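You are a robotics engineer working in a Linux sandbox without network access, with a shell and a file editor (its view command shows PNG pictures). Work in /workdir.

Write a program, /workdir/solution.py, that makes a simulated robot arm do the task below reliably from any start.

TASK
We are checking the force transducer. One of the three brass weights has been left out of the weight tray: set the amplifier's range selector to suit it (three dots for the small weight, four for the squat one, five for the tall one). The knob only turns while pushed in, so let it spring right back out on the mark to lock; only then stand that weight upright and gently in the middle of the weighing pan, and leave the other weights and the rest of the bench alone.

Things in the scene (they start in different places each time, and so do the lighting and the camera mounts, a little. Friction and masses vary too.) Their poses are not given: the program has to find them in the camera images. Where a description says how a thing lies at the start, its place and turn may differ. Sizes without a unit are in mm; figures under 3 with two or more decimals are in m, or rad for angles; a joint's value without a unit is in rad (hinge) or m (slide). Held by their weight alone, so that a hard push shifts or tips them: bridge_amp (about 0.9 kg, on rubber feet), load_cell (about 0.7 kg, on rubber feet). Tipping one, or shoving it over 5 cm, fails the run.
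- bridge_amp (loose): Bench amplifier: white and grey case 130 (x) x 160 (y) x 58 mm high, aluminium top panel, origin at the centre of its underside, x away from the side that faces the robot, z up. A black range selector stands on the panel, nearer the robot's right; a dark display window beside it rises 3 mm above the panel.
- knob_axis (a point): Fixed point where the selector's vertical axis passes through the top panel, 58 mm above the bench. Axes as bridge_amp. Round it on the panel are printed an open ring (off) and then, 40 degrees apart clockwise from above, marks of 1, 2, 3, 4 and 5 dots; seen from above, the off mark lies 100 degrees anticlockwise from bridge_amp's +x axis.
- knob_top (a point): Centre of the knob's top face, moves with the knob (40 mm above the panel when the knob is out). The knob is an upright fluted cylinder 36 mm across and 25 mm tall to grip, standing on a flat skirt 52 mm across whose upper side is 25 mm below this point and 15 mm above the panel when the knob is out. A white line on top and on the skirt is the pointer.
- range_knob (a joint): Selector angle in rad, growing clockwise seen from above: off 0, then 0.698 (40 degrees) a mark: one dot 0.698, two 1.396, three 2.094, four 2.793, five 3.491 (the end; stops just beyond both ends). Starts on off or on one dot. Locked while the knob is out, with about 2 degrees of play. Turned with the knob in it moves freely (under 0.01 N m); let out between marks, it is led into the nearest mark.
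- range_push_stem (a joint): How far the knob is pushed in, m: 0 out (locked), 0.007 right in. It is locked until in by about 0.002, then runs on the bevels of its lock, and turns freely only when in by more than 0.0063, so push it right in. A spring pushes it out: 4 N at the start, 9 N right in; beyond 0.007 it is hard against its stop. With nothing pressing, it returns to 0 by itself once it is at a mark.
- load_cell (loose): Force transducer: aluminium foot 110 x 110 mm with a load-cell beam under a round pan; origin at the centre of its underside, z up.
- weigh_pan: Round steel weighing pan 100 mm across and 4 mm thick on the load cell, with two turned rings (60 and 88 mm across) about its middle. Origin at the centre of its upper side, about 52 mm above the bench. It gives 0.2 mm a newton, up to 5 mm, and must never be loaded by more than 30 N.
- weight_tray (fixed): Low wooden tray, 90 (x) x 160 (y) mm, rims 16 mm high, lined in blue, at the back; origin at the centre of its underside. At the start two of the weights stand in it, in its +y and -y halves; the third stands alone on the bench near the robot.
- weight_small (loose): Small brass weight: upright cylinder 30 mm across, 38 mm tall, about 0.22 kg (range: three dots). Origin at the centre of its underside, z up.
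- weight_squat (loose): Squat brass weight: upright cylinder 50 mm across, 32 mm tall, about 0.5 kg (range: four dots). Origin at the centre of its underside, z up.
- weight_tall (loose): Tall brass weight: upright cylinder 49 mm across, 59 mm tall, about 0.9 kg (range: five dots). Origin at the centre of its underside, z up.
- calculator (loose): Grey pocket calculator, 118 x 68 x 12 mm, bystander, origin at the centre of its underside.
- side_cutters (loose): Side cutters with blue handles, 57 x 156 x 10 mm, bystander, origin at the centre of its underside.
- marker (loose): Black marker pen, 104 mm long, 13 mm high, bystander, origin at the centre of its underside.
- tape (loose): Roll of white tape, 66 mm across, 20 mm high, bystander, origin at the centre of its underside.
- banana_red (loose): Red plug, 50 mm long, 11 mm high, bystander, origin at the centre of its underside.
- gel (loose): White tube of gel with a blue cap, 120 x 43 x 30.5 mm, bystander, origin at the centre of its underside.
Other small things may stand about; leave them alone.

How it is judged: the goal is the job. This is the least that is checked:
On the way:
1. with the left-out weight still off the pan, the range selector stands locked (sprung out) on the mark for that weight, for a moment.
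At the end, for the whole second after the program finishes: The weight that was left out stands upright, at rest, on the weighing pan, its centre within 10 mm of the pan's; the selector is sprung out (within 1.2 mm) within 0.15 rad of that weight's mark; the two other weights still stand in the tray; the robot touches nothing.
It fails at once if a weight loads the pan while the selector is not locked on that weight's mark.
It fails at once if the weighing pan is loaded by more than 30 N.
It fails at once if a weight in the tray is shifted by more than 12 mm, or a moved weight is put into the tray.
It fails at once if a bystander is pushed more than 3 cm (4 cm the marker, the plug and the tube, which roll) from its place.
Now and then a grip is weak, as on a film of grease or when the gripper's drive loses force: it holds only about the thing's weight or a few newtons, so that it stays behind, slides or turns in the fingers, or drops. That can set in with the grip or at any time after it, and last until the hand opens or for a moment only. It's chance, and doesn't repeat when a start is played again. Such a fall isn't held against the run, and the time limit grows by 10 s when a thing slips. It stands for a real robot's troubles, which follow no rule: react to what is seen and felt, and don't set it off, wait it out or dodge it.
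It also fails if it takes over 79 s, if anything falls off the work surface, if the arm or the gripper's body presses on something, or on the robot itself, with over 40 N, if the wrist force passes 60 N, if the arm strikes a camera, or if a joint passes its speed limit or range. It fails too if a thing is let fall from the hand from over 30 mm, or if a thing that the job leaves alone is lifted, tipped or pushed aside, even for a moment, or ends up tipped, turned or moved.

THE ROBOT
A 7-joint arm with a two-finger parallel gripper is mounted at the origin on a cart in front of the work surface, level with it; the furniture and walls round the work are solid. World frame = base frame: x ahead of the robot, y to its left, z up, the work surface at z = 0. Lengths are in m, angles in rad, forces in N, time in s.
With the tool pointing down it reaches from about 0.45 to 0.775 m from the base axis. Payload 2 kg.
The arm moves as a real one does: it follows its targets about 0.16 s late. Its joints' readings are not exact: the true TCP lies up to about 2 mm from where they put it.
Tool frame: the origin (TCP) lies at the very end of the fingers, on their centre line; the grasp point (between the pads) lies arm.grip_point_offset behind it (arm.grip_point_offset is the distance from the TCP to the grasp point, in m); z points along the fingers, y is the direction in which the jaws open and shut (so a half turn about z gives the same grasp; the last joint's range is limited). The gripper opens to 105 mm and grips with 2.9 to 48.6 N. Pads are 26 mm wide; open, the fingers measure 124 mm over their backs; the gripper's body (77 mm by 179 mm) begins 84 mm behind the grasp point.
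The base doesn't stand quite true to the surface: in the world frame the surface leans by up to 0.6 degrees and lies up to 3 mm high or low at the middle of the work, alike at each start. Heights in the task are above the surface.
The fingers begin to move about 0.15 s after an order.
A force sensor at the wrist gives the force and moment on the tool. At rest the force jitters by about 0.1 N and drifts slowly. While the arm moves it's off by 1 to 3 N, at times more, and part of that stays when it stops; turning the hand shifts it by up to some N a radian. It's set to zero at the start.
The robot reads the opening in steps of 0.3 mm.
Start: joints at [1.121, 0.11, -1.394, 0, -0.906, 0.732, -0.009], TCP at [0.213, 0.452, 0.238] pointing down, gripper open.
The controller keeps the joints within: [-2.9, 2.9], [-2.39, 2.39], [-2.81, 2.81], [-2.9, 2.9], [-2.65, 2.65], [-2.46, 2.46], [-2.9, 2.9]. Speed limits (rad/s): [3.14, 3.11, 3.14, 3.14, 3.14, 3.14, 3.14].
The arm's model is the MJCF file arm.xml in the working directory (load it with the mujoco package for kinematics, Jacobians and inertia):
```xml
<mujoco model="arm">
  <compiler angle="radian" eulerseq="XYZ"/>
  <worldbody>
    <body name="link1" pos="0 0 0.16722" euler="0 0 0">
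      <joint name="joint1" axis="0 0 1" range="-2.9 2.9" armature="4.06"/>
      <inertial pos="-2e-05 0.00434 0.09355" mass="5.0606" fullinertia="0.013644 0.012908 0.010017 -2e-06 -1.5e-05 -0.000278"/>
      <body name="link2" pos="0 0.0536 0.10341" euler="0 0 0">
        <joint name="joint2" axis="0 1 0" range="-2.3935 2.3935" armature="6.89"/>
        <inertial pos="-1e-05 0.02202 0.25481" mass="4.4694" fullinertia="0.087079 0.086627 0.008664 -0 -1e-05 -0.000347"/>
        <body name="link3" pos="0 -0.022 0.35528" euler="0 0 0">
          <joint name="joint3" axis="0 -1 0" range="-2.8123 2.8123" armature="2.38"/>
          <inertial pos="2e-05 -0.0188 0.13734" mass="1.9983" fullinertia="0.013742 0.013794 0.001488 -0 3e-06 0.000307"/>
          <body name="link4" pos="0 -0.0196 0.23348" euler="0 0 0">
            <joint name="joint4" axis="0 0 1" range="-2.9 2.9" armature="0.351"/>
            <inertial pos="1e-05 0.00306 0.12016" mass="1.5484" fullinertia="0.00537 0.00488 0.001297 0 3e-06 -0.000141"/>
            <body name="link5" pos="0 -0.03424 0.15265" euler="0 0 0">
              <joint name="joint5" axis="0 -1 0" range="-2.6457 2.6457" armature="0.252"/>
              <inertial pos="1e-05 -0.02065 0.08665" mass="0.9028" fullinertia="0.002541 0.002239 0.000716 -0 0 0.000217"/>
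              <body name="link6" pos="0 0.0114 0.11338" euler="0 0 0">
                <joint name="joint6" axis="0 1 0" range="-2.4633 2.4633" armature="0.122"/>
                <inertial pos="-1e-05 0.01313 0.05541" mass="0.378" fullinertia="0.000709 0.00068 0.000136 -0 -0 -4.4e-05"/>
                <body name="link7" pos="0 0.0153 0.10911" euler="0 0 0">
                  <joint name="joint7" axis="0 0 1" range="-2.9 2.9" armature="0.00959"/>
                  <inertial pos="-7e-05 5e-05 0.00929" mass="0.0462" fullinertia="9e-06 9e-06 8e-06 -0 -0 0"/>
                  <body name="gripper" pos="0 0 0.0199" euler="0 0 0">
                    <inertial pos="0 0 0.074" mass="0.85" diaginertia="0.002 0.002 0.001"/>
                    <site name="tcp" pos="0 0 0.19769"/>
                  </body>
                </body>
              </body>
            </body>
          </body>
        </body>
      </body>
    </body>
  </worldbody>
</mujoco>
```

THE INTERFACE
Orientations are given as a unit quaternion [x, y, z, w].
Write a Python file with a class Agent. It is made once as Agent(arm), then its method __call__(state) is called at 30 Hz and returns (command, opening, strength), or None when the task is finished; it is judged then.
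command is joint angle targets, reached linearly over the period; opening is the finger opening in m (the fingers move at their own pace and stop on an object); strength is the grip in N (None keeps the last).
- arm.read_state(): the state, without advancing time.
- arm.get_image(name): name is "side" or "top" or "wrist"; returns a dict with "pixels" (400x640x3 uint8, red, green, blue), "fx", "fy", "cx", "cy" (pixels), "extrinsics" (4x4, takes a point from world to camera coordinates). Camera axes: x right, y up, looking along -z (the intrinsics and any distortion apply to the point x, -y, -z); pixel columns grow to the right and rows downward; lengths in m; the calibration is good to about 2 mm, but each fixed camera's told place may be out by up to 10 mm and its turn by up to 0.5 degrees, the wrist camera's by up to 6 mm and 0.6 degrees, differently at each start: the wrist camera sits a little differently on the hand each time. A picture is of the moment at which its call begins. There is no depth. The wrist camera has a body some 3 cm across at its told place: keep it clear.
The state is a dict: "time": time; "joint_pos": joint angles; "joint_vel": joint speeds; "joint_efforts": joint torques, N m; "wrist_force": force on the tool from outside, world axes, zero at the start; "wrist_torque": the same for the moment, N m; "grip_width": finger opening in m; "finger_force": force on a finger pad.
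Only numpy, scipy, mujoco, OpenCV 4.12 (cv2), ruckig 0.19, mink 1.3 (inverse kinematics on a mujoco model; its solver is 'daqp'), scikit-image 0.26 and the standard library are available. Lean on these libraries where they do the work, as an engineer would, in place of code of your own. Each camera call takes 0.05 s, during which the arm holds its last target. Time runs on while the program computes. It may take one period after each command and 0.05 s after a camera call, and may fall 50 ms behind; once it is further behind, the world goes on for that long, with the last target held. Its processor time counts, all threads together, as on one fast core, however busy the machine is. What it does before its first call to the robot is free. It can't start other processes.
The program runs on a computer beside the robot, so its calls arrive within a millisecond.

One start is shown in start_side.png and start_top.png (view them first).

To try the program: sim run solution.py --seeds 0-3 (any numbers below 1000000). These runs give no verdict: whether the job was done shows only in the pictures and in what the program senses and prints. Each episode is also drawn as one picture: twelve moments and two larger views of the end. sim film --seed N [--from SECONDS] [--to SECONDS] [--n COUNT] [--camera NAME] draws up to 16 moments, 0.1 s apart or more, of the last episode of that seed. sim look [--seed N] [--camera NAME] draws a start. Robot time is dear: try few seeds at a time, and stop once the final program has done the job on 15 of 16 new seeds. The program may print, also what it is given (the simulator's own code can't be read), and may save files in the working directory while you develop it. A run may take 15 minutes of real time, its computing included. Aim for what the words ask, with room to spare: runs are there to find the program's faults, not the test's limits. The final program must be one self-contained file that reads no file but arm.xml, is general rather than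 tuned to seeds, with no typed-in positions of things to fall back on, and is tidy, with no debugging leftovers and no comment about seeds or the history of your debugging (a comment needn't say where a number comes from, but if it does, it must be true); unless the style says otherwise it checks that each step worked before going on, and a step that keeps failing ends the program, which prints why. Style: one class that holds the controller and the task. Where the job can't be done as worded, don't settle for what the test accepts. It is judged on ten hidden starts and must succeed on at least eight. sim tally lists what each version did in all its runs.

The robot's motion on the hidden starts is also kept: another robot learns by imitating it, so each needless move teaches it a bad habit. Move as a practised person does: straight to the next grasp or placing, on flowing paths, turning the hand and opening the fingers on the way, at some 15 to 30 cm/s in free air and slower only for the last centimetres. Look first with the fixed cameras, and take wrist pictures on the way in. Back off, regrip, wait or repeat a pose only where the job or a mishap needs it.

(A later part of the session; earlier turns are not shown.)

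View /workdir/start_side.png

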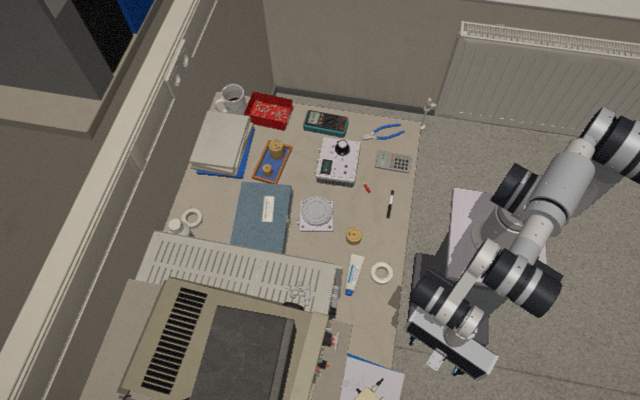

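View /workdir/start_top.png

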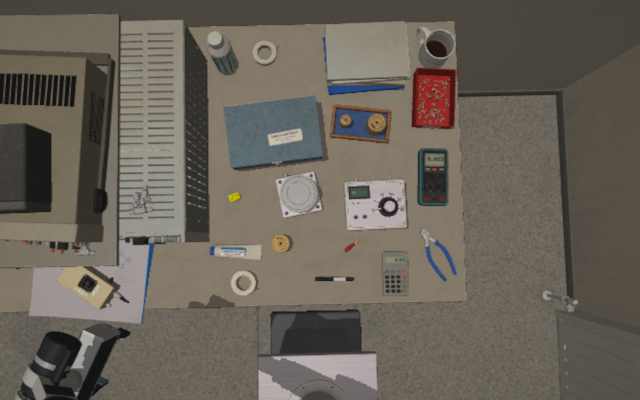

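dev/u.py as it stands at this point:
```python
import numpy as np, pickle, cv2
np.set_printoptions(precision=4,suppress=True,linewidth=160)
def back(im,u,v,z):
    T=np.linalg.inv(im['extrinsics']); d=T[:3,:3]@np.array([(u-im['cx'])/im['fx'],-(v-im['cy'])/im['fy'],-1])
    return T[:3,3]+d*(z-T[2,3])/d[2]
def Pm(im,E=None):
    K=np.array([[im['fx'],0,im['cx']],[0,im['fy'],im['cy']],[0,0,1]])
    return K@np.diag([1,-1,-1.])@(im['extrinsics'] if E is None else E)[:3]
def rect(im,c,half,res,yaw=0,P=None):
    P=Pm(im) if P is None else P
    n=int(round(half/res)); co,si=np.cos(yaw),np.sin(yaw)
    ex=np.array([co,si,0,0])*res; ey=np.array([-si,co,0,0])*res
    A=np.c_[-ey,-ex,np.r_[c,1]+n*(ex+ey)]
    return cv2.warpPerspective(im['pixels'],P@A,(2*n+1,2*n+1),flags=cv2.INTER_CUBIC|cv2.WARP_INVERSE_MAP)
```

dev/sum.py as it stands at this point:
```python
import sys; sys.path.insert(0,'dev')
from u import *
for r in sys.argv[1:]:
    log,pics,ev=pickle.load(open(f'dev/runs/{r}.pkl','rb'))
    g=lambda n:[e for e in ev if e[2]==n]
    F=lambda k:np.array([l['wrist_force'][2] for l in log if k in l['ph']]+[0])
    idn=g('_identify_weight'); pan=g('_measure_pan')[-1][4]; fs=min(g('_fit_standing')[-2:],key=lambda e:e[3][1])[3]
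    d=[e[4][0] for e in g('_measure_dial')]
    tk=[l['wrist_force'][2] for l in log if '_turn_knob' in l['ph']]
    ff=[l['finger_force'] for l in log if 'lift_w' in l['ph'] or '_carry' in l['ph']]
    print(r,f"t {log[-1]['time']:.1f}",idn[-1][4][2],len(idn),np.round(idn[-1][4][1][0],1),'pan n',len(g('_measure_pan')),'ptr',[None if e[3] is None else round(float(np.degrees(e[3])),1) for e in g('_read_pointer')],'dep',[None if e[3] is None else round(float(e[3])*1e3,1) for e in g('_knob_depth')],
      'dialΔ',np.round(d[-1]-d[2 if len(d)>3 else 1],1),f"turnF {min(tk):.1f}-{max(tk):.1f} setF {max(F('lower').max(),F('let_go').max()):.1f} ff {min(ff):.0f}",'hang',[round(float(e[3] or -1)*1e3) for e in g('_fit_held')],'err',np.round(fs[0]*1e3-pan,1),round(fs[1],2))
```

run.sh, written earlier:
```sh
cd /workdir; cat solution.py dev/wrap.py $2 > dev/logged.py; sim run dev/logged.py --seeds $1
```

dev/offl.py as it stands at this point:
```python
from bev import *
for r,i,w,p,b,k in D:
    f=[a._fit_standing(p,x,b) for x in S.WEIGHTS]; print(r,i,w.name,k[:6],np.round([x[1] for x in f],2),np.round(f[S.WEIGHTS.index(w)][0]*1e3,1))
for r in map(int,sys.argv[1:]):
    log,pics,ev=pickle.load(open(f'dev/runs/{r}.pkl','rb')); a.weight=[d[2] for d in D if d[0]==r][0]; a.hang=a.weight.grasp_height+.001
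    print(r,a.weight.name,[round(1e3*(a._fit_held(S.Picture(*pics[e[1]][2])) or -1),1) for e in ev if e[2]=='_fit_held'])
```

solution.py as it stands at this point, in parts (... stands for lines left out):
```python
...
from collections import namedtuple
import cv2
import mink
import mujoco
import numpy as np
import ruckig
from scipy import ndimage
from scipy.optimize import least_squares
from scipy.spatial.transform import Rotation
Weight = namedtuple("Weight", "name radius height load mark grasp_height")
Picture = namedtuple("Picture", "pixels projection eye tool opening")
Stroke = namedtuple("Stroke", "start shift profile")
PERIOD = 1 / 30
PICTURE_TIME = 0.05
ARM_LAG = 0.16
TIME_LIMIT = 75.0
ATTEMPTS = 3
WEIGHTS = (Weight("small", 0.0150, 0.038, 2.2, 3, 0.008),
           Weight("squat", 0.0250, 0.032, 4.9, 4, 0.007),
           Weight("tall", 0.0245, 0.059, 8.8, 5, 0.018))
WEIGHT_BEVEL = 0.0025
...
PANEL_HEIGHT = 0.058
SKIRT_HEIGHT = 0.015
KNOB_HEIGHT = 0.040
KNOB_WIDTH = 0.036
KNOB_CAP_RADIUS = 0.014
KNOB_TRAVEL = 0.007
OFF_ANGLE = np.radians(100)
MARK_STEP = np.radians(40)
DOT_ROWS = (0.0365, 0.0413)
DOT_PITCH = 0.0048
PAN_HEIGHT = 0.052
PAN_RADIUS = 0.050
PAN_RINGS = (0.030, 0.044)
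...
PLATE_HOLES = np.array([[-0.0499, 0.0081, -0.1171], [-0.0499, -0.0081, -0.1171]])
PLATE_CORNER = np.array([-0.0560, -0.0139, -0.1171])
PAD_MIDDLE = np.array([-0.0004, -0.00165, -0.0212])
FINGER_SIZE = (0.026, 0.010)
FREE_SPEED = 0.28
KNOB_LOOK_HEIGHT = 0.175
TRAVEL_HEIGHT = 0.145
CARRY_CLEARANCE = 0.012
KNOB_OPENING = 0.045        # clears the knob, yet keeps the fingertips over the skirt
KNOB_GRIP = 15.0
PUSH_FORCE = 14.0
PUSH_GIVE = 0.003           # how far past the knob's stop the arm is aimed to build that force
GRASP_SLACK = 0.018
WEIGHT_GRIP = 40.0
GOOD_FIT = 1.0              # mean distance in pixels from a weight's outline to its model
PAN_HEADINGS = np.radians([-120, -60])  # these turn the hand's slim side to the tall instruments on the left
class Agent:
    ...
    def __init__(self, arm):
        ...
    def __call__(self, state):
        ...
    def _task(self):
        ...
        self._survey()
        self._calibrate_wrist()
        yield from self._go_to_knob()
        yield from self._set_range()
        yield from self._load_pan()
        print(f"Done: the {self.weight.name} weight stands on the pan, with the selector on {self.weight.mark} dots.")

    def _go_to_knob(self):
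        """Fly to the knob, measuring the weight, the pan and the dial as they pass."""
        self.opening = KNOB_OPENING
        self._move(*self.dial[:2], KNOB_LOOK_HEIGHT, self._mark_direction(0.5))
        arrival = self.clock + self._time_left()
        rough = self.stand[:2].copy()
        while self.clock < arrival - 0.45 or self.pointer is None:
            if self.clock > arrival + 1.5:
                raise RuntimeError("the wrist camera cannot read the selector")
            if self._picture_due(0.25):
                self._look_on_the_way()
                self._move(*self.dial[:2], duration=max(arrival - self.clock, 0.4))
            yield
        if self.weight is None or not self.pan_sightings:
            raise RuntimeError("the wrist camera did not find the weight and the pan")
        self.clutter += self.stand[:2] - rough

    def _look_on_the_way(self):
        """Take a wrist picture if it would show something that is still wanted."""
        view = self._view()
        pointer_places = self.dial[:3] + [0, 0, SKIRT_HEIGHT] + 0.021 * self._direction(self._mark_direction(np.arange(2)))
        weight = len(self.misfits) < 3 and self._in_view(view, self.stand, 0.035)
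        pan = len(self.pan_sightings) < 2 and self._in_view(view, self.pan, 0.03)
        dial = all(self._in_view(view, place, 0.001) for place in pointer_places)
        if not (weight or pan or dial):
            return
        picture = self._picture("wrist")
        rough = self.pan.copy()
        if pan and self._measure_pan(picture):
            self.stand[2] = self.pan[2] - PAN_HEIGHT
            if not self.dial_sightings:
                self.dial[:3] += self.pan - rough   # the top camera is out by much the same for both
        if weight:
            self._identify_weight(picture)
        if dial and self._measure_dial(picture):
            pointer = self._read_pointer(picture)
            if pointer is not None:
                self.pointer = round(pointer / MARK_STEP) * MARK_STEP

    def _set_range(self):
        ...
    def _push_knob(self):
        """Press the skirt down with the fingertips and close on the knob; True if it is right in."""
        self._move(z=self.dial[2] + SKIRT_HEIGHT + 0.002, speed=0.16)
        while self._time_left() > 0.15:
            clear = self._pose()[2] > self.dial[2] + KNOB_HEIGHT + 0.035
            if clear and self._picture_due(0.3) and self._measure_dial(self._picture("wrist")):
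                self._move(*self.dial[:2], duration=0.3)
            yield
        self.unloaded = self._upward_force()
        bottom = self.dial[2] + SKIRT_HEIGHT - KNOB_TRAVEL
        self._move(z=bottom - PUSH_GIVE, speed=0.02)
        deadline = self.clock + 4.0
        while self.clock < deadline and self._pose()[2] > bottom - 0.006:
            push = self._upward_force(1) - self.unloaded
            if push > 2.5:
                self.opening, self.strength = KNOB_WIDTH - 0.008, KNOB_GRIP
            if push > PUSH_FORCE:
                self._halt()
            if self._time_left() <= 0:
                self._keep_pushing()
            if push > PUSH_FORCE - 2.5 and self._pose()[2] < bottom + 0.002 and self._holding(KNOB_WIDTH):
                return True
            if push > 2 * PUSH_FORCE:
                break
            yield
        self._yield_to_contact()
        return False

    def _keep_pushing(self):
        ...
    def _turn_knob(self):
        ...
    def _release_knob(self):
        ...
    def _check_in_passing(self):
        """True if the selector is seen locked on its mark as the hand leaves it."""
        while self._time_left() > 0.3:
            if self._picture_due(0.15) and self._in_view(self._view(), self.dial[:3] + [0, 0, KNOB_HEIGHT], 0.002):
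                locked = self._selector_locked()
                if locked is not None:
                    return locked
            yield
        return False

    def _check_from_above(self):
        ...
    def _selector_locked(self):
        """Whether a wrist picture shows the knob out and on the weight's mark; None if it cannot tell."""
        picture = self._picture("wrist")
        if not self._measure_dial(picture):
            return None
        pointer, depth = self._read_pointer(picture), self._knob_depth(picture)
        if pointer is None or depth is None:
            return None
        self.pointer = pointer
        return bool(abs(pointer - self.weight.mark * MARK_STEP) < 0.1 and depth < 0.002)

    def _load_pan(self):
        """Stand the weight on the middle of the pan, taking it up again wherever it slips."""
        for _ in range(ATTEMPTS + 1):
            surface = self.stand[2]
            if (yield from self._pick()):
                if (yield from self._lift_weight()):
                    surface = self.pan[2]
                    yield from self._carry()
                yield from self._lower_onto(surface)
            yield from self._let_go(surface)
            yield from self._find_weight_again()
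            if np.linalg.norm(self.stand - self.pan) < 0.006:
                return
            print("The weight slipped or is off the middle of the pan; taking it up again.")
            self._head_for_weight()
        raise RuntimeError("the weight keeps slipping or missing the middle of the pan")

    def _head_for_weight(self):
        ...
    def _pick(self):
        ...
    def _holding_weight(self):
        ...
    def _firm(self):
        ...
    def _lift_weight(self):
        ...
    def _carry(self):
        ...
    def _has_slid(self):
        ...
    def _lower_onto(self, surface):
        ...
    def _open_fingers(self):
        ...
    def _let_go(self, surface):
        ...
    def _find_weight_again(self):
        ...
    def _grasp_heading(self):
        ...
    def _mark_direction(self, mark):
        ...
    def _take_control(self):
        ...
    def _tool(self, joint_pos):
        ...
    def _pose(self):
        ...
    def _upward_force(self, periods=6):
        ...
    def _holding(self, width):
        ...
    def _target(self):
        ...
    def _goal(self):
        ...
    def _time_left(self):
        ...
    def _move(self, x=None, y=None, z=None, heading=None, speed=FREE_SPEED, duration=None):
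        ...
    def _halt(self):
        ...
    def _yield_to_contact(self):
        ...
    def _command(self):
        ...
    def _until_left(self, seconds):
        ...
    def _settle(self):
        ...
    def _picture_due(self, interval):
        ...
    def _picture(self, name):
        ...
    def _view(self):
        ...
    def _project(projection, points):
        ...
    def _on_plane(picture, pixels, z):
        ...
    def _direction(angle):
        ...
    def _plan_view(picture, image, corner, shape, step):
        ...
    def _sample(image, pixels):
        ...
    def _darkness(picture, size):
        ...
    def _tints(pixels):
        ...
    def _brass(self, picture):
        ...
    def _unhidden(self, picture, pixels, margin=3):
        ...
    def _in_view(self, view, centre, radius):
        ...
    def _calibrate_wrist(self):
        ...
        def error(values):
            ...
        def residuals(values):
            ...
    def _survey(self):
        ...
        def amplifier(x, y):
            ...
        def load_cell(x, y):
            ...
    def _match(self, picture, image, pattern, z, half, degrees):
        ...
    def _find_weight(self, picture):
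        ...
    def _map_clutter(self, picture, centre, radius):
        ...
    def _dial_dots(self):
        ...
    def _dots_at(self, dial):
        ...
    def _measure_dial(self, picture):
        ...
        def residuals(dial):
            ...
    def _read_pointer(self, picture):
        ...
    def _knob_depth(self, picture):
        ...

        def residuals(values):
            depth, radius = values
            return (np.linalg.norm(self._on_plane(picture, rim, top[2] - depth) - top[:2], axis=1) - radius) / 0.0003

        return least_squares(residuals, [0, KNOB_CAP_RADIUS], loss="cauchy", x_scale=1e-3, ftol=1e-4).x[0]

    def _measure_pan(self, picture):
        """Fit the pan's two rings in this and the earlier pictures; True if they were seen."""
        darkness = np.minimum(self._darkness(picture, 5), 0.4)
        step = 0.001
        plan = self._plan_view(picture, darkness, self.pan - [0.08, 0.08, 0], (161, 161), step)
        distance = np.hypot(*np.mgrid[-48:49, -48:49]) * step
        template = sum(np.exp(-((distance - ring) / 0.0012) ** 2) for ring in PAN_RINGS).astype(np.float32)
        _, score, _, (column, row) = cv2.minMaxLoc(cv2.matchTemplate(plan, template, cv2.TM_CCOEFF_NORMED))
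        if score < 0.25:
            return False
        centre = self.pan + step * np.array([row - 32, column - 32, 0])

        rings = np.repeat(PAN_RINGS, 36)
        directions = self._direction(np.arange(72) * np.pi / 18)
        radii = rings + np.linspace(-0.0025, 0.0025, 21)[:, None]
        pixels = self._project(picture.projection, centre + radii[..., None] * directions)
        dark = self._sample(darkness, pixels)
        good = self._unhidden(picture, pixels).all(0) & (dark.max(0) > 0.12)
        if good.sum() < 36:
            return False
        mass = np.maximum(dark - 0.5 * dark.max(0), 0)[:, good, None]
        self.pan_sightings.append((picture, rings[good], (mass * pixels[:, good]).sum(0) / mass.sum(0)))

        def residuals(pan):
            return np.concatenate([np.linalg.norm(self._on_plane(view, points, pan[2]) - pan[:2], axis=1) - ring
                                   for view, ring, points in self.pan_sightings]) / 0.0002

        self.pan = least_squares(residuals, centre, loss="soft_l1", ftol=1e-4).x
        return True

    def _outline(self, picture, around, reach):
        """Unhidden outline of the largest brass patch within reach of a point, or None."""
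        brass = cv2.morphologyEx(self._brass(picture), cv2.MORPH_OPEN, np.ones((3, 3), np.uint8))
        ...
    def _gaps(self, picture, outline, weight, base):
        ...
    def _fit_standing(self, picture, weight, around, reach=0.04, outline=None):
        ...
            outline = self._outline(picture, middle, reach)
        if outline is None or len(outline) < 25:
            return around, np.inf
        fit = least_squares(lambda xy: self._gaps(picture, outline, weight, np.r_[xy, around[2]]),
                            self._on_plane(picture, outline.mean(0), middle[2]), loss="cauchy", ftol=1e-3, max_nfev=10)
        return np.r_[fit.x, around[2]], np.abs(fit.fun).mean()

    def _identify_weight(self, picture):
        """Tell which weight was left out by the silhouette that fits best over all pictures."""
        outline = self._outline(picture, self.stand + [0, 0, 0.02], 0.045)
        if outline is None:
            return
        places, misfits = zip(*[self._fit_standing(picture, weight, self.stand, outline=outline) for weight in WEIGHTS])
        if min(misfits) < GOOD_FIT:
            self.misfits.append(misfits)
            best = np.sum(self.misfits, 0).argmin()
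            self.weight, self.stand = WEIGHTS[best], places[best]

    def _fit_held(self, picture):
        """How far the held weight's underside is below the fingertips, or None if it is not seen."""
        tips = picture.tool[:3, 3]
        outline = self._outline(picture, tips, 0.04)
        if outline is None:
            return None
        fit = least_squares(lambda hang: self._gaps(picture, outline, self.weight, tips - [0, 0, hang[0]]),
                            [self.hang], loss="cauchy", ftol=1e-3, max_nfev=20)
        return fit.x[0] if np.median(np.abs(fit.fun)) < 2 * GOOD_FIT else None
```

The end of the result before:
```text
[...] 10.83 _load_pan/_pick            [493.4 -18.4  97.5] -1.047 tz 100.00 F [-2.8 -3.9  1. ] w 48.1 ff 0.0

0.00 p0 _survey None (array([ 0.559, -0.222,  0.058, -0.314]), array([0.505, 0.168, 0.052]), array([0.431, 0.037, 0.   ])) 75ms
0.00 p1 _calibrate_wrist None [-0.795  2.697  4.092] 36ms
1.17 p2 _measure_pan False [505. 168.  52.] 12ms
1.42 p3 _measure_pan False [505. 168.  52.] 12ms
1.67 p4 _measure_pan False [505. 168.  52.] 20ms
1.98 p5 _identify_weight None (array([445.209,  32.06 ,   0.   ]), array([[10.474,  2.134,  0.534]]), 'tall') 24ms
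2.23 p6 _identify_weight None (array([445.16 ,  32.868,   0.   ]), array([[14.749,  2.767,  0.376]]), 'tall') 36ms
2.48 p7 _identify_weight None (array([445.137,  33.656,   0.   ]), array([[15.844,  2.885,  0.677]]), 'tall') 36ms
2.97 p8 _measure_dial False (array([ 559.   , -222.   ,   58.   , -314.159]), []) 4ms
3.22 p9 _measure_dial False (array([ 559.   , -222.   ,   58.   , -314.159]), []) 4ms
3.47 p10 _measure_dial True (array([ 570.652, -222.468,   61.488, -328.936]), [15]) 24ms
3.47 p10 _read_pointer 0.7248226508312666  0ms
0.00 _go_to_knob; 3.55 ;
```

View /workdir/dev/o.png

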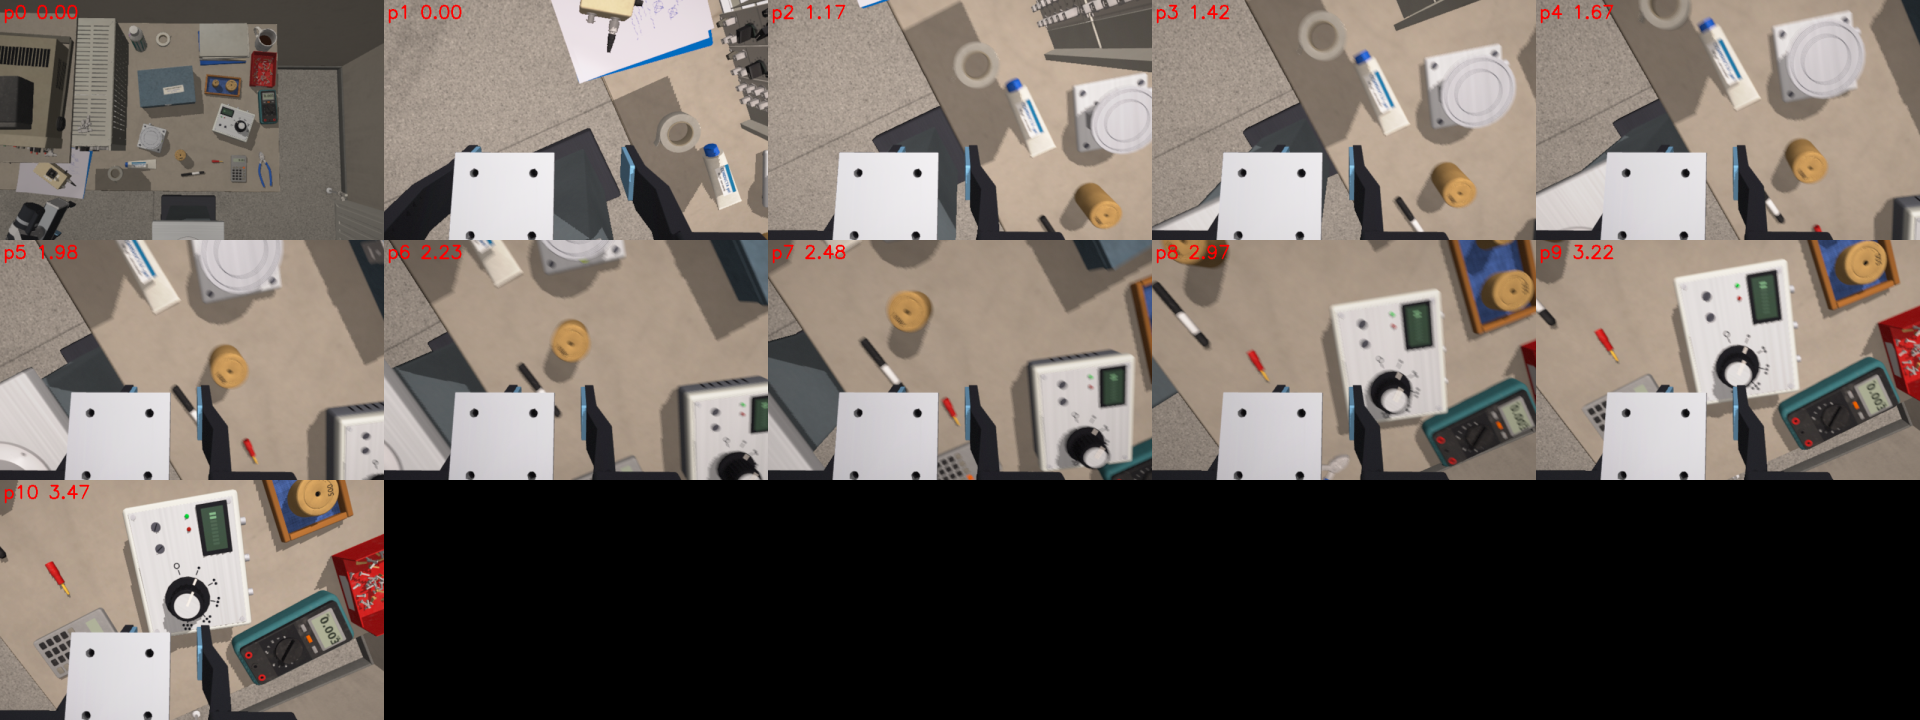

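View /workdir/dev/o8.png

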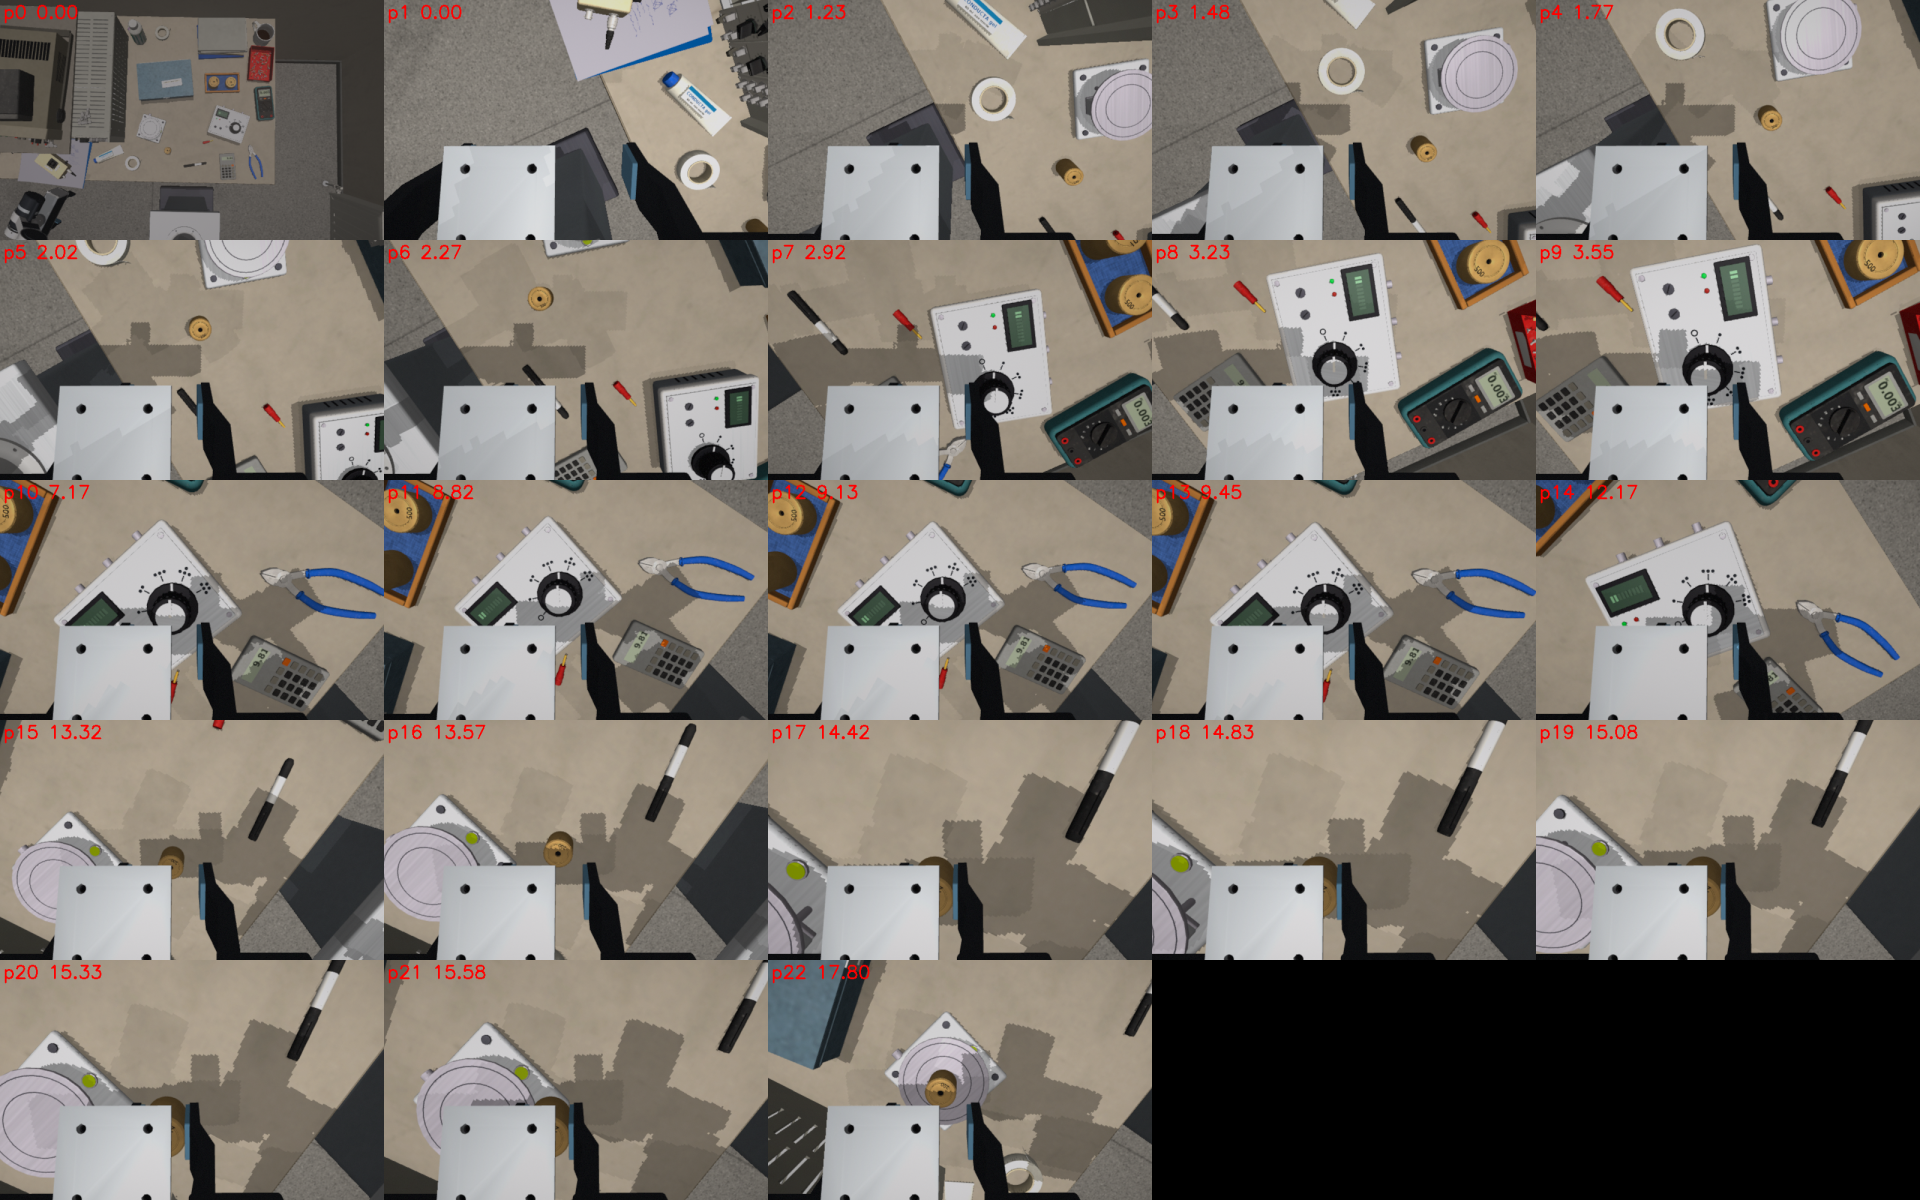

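```bash
cd /workdir; cat > dev/tpan.py <<'E'
import sys; sys.path.insert(0,'.'); sys.path.insert(0,'dev')
from u import *
import solution as S
def blur(p,n,ang=.5):
    if n<2: return p
    k=np.zeros((31,31),np.float32); d=np.array([np.sin(ang),np.cos(ang)])*n/2
    for t in np.linspace(-1,1,60): x,y=15+t*d; k[int(round(y)),int(round(x))]+=1
    return p._replace(pixels=cv2.filter2D(p.pixels,-1,k/k.sum()))
for r in map(int,sys.argv[1:]):
    log,pics,ev=pickle.load(open(f'dev/runs/{r}.pkl','rb')); E=[e for e in ev if e[2]=='_measure_pan' and e[0]<4]
    for n in ((0,7,12) if r!=12 else (0,)):
        out=[]
        for e in E:
            a=S.Agent(None); a.pan=np.r_[E[-1][4][:2]/1e3+[.008,-.01],.052]
            ok=a._measure_pan(blur(S.Picture(*pics[e[1]][2]),n)); out.append(np.round(a.pan*1e3-E[-1][4],1) if ok else None)
        print(r,n,*out)
E
python - <<'E'
s=open('solution.py').read()
s=s.replace("darkness = np.minimum(self._darkness(picture, 5), 0.4)","darkness = cv2.GaussianBlur(np.minimum(self._darkness(picture, 11), 0.15), (3, 3), 0.7)")
s=s.replace("/ 0.0012) ** 2)","/ 0.0015) ** 2)").replace("radii = rings + np.linspace(-0.0025, 0.0025, 21)","radii = rings + np.linspace(-0.004, 0.004, 27)").replace("(dark.max(0) > 0.12)","(np.ptp(dark, axis=0) > 0.04)").replace("np.maximum(dark - 0.5 * dark.max(0), 0)","np.maximum(dark - (dark.max(0) + dark.min(0)) / 2, 0)")
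s=s.replace('''centre, loss="soft_l1", ftol=1e-4''','''centre, loss="cauchy", ftol=1e-4''').replace("for view, ring, points in self.pan_sightings]) / 0.0002","for view, ring, points in self.pan_sightings]) / 0.0003")
open('solution.py','w').write(s)
E
python dev/tpan.py $(seq 0 13); python - <<'E'
import sys; sys.path.insert(0,'.'); sys.path.insert(0,'dev')
from u import *
import solution as S
log,pics,ev=pickle.load(open(f'dev/runs/12.pkl','rb'))
L=[]
for i,(x,y) in ((3,(420,50)),(4,(380,20)),(8,(270,150)),(9,(240,110))):
    p=S.Picture(*pics[i][2]); d=np.uint8(np.clip(S.Agent._darkness(p,11)*(1500 if i<8 else 400),0,255))
    L.append(cv2.resize(np.vstack([p.pixels[y:y+190,x:x+190,::-1],cv2.cvtColor(d,8)[y:y+190,x:x+190]]),None,fx=2.5,fy=2.5))
cv2.imwrite('dev/o.png',np.hstack(L))
E
```

View /workdir/dev/o.png

```text
0 0 [ 0.1 -0.1 -0.3] [-0.   0.1 -0.2]
0 7 [ 0.2 -0.2 -0.7] [-0.   0.  -0.3]
0 12 [ 0.1  0.  -0.6] [ 0.1 -0.  -0.6]
1 0 [ 0.  -0.1 -0.2] [ 0.1  0.1 -0.2]
1 7 [ 0.1 -0.3 -0.3] [ 0.2 -0.  -0.4]
1 12 [ 0.1 -0.3 -0.1] [ 0.1  0.1 -0.1]
2 0 [-0.   0.   0.1] [ 0.   0.  -0.2]
2 7 [-0.3  0.2  0.7] [ 0.2 -0.1 -0.4]
2 12 None [ 0.  0. -0.]
3 0 [-0.3 -0.1  0.2] [ 0.   0.1 -0. ]
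3 7 [-0.  -0.2 -0.4] [-0.   0.2  0.1]
3 12 None [0.  0.1 0.1]
4 0 [-0.  -0.  -0.1] [-0.  0. -0.]
4 7 [ 0.  -0.1 -0.1] [-0.   0.  -0.1]
4 12 None None
5 0 [-0.  -0.1 -0.3] [0.  0.1 0. ]
5 7 [ 0.1 -0.2 -0.3] [ 0.1  0.  -0.1]
5 12 None [ 0.1 -0.1  0.1]
6 0 [-0.3 -0.1  0.2] [ 0.   0.1 -0. ]
6 7 [-0.  -0.2 -0.4] [-0.   0.2  0.1]
6 12 None [0.  0.1 0.1]
7 0 [-0.  -0.  -0.1] [-0.  0. -0.]
7 7 [ 0.  -0.1 -0.1] [-0.   0.  -0.1]
7 12 None None
8 0 [-0.  -0.  -0.1] [ 0.   0.1 -0.1]
8 7 [-0.  -0.1  0. ] [ 0.2 -0.1 -0.3]
8 12 None [ 0.2 -0.2 -0.5]
9 0 [ 0.1 -0.2 -0.5] [-0.1  0.1  0. ]
9 7 [ 0.4 -0.4 -1.1] [-0.   0.1 -0. ]
9 12 [ 0.3 -0.7 -0.8] [-0.1  0.2  0.3]
10 0 [-0.  -0.1 -0.2] [-0.   0.1  0.1]
10 7 [-0.  -0.1 -0.2] [0.  0.  0.1]
10 12 None [-0.2  0.3  0.4]
11 0 [ 0.  -0.1 -0.1] [ 0.1  0.1 -0.1]
11 7 [ 0.  -0.1 -0.1] [0.  0.1 0. ]
11 12 None [ 0.   0.1 -0.1]
12 0 [14.5 -5.   2.4] [14.6 -4.8  2.9] [14.8 -4.7  2.6]
13 0 [ 0.1 -0.1 -0.2] [ 0.1  0.  -0.1]
13 7 [ 0.1 -0.1 -0.1] [ 0.3 -0.2 -0.7]
13 12 None [ 0.4 -0.3 -0.6]
```

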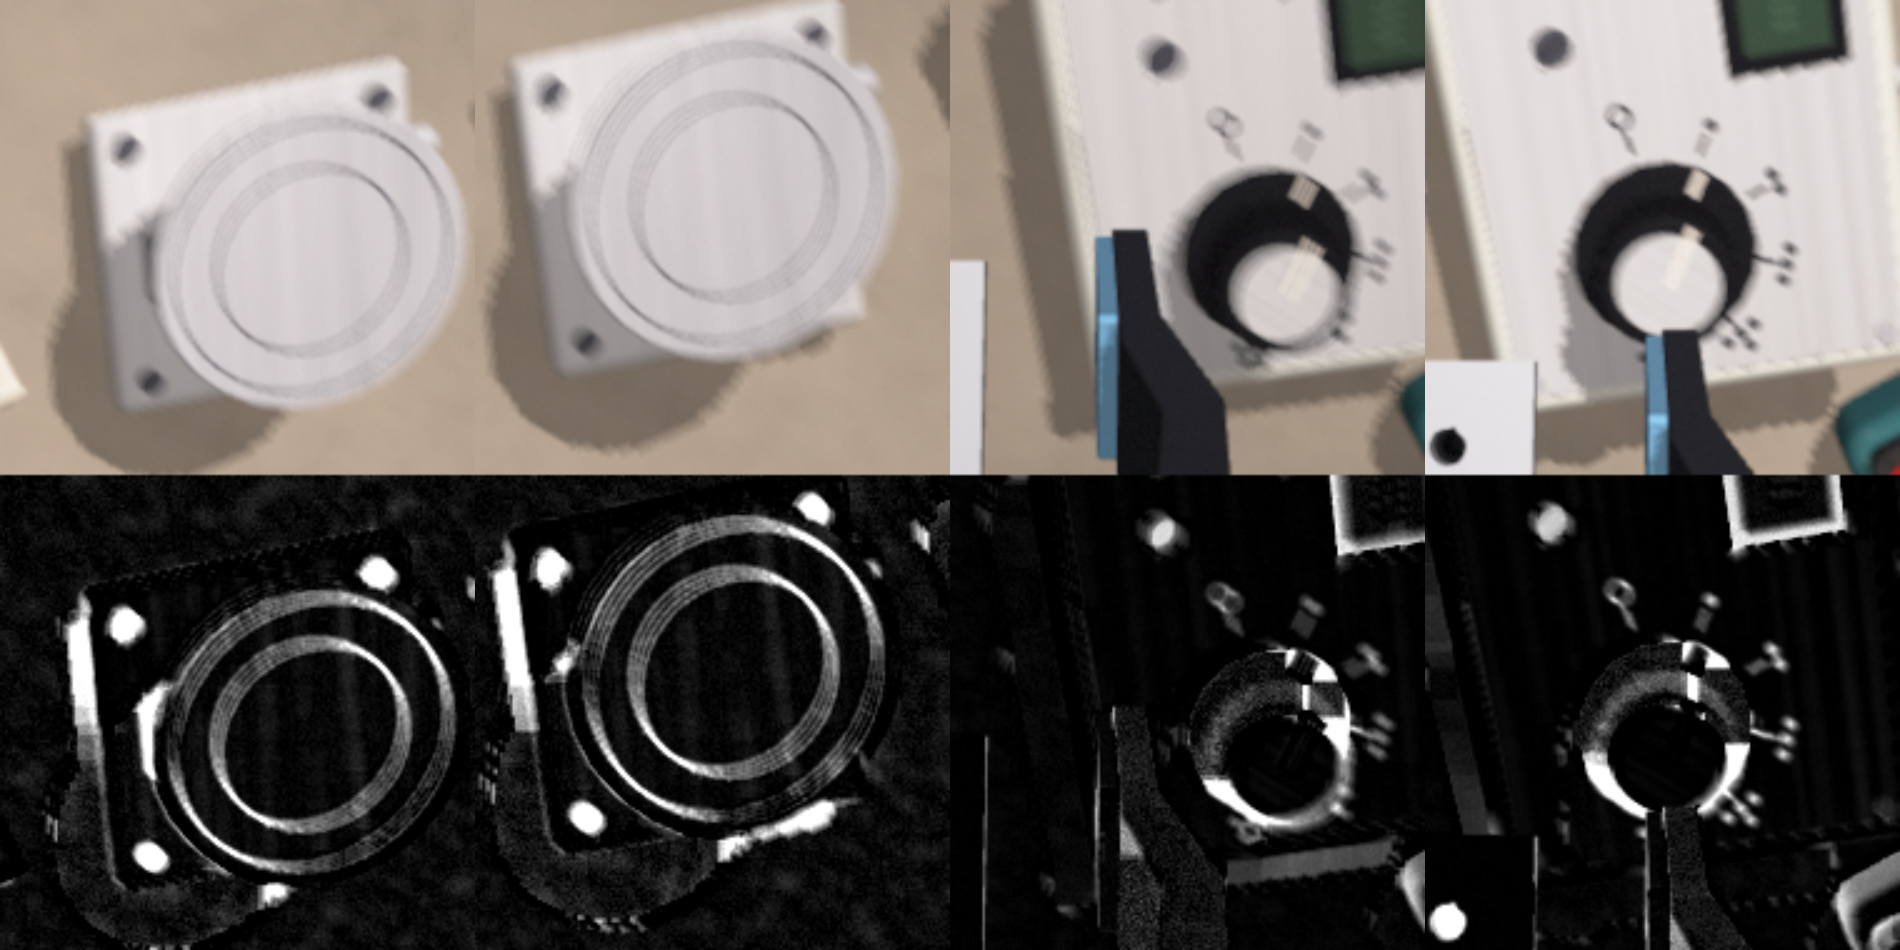

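```bash
cd /workdir; python - <<'E'
s=open('solution.py').read()
s=s.replace("11), 0.15), (3, 3), 0.7)","11), 0.1), (3, 3), 0.7)").replace("np.ptp(dark, axis=0) > 0.04","np.ptp(dark, axis=0) > 0.03")
a=s.index("    def _go_to_knob(self):"); b=s.index("    def _look_on_the_way")
s=s[:a]+'''    def _go_to_knob(self):
        """Fly to the knob, measuring the weight, the pan and the dial as they pass."""
        rough = self.stand[:2].copy()
        self.opening = KNOB_OPENING
        yield from self._fly_to_knob()
        if not self.pan_sightings or not self._weight_is_certain():
            self.pan_sightings, self.misfits = [], []
            for place in (self.pan, self.stand):
                self._move(*(place - 0.04 * self._direction(self._goal()[3]))[:2])
                yield from self._settle()
                self._look_on_the_way()
            if not self.pan_sightings or not self._weight_is_certain():
                raise RuntimeError("the wrist camera cannot make out the weight and the pan")
            yield from self._fly_to_knob()
        self.clutter += self.stand[:2] - rough

    def _fly_to_knob(self):
        self._move(*self.dial[:2], KNOB_LOOK_HEIGHT, self._mark_direction(0.5))
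        arrival = self.clock + self._time_left()
        while self.clock < arrival - 0.45 or self.pointer is None:
            if self.clock > arrival + 1.5:
                raise RuntimeError("the wrist camera cannot read the selector")
            if self._picture_due(0.25):
                self._look_on_the_way()
                self._move(*self.dial[:2], duration=max(arrival - self.clock, 0.4))
            yield

'''+s[b:]
s=s.replace('''        if dial and self._measure_dial(picture):
            pointer = self._read_pointer(picture)
            if pointer is not None:
                self.pointer = round(pointer / MARK_STEP) * MARK_STEP
''','''        if dial:
            self._look_at_knob(picture)

    def _look_at_knob(self, picture):
        if self._measure_dial(picture):
            pointer = self._read_pointer(picture)
            self.pointer = self.pointer if pointer is None else pointer
''')
s=s.replace('''            if clear and self._picture_due(0.3) and self._measure_dial(self._picture("wrist")):
''','''            if clear and self._picture_due(0.3):
                self._look_at_knob(self._picture("wrist"))
''')
s=s.replace('''            if self._picture_due(0.15) and self._in_view(self._view(), self.dial[:3] + [0, 0, KNOB_HEIGHT], 0.002):
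''','''            cap = self.dial[:3] + [0, 0, KNOB_HEIGHT] + 0.004 * self._direction(self._pose()[3])
            if self._picture_due(0.15) and self._in_view(self._view(), cap, 0.001):
''')
a=s.index("        if not self._measure_dial(picture):\n            return None"); b=s.index("    def _load_pan")
s=s[:a]+'''        sharp = self._measure_dial(picture)
        pointer = self._read_pointer(picture)
        if pointer is None:
            return None
        self.pointer = pointer
        error = abs(pointer - self.weight.mark * MARK_STEP)
        if not sharp:
            return True if error < 0.1 else None
        depth = self._knob_depth(picture)
        return bool(error < 0.1 and (depth is None or depth < 0.002))

'''+s[b:]
s=s.replace('''        if min(misfits) < GOOD_FIT:
''','''        if min(misfits) < 1.5 * GOOD_FIT:
''')
s=s.replace('''    def _fit_held(self''','''    def _weight_is_certain(self):
        if not self.misfits:
            return False
        best, second = np.sort(np.mean(self.misfits, 0))[:2]
        return second > 2 * best

    def _fit_held(self''')
open('solution.py','w').write(s)
E
python dev/tpan.py $(seq 0 13) | grep " 12 "; cat > dev/tw.py <<'E'
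import sys; sys.path.insert(0,'.'); sys.path.insert(0,'dev')
R=sys.argv[1:]; sys.argv=sys.argv[:1]
from tpan import *
for r in R:
    log,pics,ev=pickle.load(open(f'dev/runs/{r}.pkl','rb')); E=[e for e in ev if e[2]=='_identify_weight']; o=[]
    for n in (0,8,13):
        a=S.Agent(None); a.stand=np.r_[E[-1][4][0][:2]/1e3,.0025]
        for e in E: a._identify_weight(blur(S.Picture(*pics[e[1]][2]),n))
        o+=[a.weight and a.weight.name,a._weight_is_certain(),np.round(np.mean(a.misfits,0),1) if a.misfits else None]
    print(r,*o)
E
python dev/tw.py 0 1 2 3 4 5 8 9 10 11 12 13; sh dev/run.sh 11-18 | grep -v drawn;  python dev/sum.py $(seq 14 21)
```

```text
0 12 [ 0.2 -0.2 -0.9] [ 0.1 -0.  -0.8]
1 12 [ 0.3 -0.5 -0.7] [ 0.2 -0.  -0.5]
2 12 None [ 0.1 -0.  -0.3]
3 12 None [ 0.1 -0.  -0.1]
4 12 [ 0.1 -0.2 -0.2] [ 0.1  0.  -0.3]
5 12 [ 0.4 -0.8 -0.6] [ 0.3 -0.2 -0.2]
6 12 None [ 0.1 -0.  -0.1]
7 12 [ 0.1 -0.2 -0.2] [ 0.1  0.  -0.3]
8 12 None [ 0.4 -0.2 -0.7]
9 12 [ 0.5 -1.  -1.3] [-0.1  0.1  0.1]
10 12 None [-0.1  0.3  0.1]
11 12 [-0.  -0.  -0.1] [ 0.1  0.1 -0.3]
13 12 None [ 0.5 -0.4 -0.9]
0 small True [ 0.2 10.1 10.6] small True [ 0.3 10.2 10.6] small True [ 0.4 10.2 10.7]
1 small True [ 0.2 10.8 10.9] small True [ 0.3 10.2 11.4] small True [ 0.4 10.9 10.9]
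2 tall True [15.4  2.5  0.3] tall True [14.8  2.1  0.6] tall True [14.8  2.1  0.7]
3 squat True [11.7  0.3  3.7] squat True [12.1  0.4  3.5] squat True [11.9  0.5  3.7]
4 tall True [14.   2.3  0.3] tall True [13.6  1.8  0.6] tall False [13.4  1.6  0.8]
5 squat True [12.   0.4  3.2] squat True [11.9  0.4  3.4] squat True [11.7  0.5  3.5]
8 small True [ 0.3  9.9 10.6] small True [ 0.3 10.8 10.3] small True [ 0.5  9.8 10.5]
9 small True [ 0.3  9.8 12.2] small True [ 0.4 10.4 11.6] small True [ 0.6 11.5 10.8]
10 tall True [15.7  2.9  0.3] tall True [15.   2.5  0.6] tall True [14.8  2.4  0.8]
11 squat True [10.8  0.4  4. ] squat True [10.8  0.4  3.6] squat True [10.8  0.5  3.7]
12 tall True [13.5  2.4  0.6] tall True [13.5  2.4  0.5] tall True [13.6  2.4  0.5]
13 squat True [11.9  0.3  3.2] squat True [11.9  0.3  3.2] squat True [11.8  0.4  3.4]
seed 11: ran (15.01 s, 0.06 s of it while the program computed)
  peaks (forces smoothed over 0.04 s; joint_speed as a share of its limit): {'wrist_N': 15.82, 'joint_speed': 0.64}
  printed:
    Done: the tall weight stands on the pan, with the selector on 5 dots.
    log 17 t 13.6
seed 12: ran (14.28 s)
  peaks (forces smoothed over 0.04 s; joint_speed as a share of its limit): {'wrist_N': 16.63, 'joint_speed': 0.63}
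  printed:
    Done: the small weight stands on the pan, with the selector on 3 dots.
    log 14 t 12.9333
seed 13: ran (14.35 s)
  peaks (forces smoothed over 0.04 s; joint_speed as a share of its limit): {'wrist_N': 21.1, 'joint_speed': 0.64}
  printed:
    Done: the squat weight stands on the pan, with the selector on 4 dots.
    log 16 t 13.0
seed 14: ran (15.32 s, 0.07 s of it while the program computed)
  peaks (forces smoothed over 0.04 s; joint_speed as a share of its limit): {'wrist_N': 15.09, 'joint_speed': 0.64}
  printed:
    Done: the small weight stands on the pan, with the selector on 3 dots.
    log 15 t 13.975
seed 15: ran (15.78 s)
  peaks (forces smoothed over 0.04 s; joint_speed as a share of its limit): {'wrist_N': 20.7, 'joint_speed': 0.64}
  printed:
    Done: the squat weight stands on the pan, with the selector on 4 dots.
    log 21 t 14.4333
seed 16: ran (14.52 s)
  peaks (forces smoothed over 0.04 s; joint_speed as a share of its limit): {'wrist_N': 15.19, 'joint_speed': 0.63}
  printed:
    Done: the small weight stands on the pan, with the selector on 3 dots.
    log 19 t 13.1667
seed 17: ran (13.95 s)
  peaks (forces smoothed over 0.04 s; joint_speed as a share of its limit): {'wrist_N': 14.32, 'joint_speed': 0.63}
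  printed:
    Done: the small weight stands on the pan, with the selector on 3 dots.
    log 18 t 12.6
seed 18: ran (14.93 s)
  peaks (forces smoothed over 0.04 s; joint_speed as a share of its limit): {'wrist_N': 15.06, 'joint_speed': 0.64}
  printed:
    Done: the squat weight stands on the pan, with the selector on 4 dots.
    log 20 t 13.5833
8 run
14 t 12.9 small 3 [ 0.2  9.7 11. ] pan n 2 ptr [41.9, 42.1, 42.0, 119.7] dep [-0.7] dialΔ [-0.1 -0.2 -0.3  0. ] turnF 14.9-16.3 setF 3.7 ff 32 hang [9, 9, 9, 9, 9, 9] err [ 0.2 -0.   0. ] 0.39
15 t 14.0 small 3 [ 0.3 12.  11. ] pan n 2 ptr [1.6, 1.5, 1.6, 119.9] dep [-0.1] dialΔ [-0.1 -0.1 -0.3 -0.9] turnF 13.1-15.0 setF 3.8 ff 32 hang [-1000, 9, 9, 9, 8] err [ 0.2 -0.2  0. ] 0.65
16 t 13.0 squat 3 [12.9  0.3  2.7] pan n 2 ptr [-0.0, -0.0, -0.3, 160.9] dep [-2.1] dialΔ [-0.2 -0.3 -0.9 -0.3] turnF 17.0-20.3 setF 1.6 ff 40 hang [7, 8, 8, 8, 7] err [0.5 0.  0. ] 0.72
17 t 13.6 tall 3 [14.7  2.7  0.7] pan n 2 ptr [41.4, 40.8, 40.9, 199.6] dep [-0.9] dialΔ [-0.4  0.4 -0.5 -1.1] turnF 13.1-15.7 setF 1.4 ff 35 hang [18, 19, 18, 18, 19] err [ 0.1 -0.2  0. ] 0.48
18 t 12.6 small 3 [ 0.3 11.1 11.6] pan n 2 ptr [38.6, 38.7, 38.8, 119.5] dep [-0.3] dialΔ [-0.  -0.1 -0.2 -0.4] turnF 13.0-14.8 setF 4.8 ff 32 hang [9, 9, 9, 8, 8] err [0.5 0.2 0. ] 0.34
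19 t 13.2 small 3 [ 0.3 10.5 12. ] pan n 2 ptr [41.6, 41.0, 41.1, 119.5] dep [-0.3] dialΔ [-0.  -0.  -0.   0.4] turnF 13.2-14.9 setF 4.4 ff 32 hang [8, 9, 9, 9, -1000] err [0.3 0.2 0. ] 0.62
20 t 13.6 squat 2 [12.5  0.4  3.9] pan n 2 ptr [1.5, 1.5, 1.8, 158.6] dep [-0.5] dialΔ [-0.2 -0.1 -1.5 -1. ] turnF 12.2-14.6 setF 2.0 ff 40 hang [7, 7, 7, 7, 7] err [ 0.4 -0.1  0. ] 0.53
21 t 14.4 squat 3 [11.8  0.8  3.1] pan n 3 ptr [21.4, 21.3, 21.8, 157.7] dep [-0.7] dialΔ [-0.   0.2  0.1  1.4] turnF 15.8-19.5 setF 2.3 ff 40 hang [6, 6, 6, 6, 6, 6] err [ 0.6 -0.4  0. ] 0.66
```

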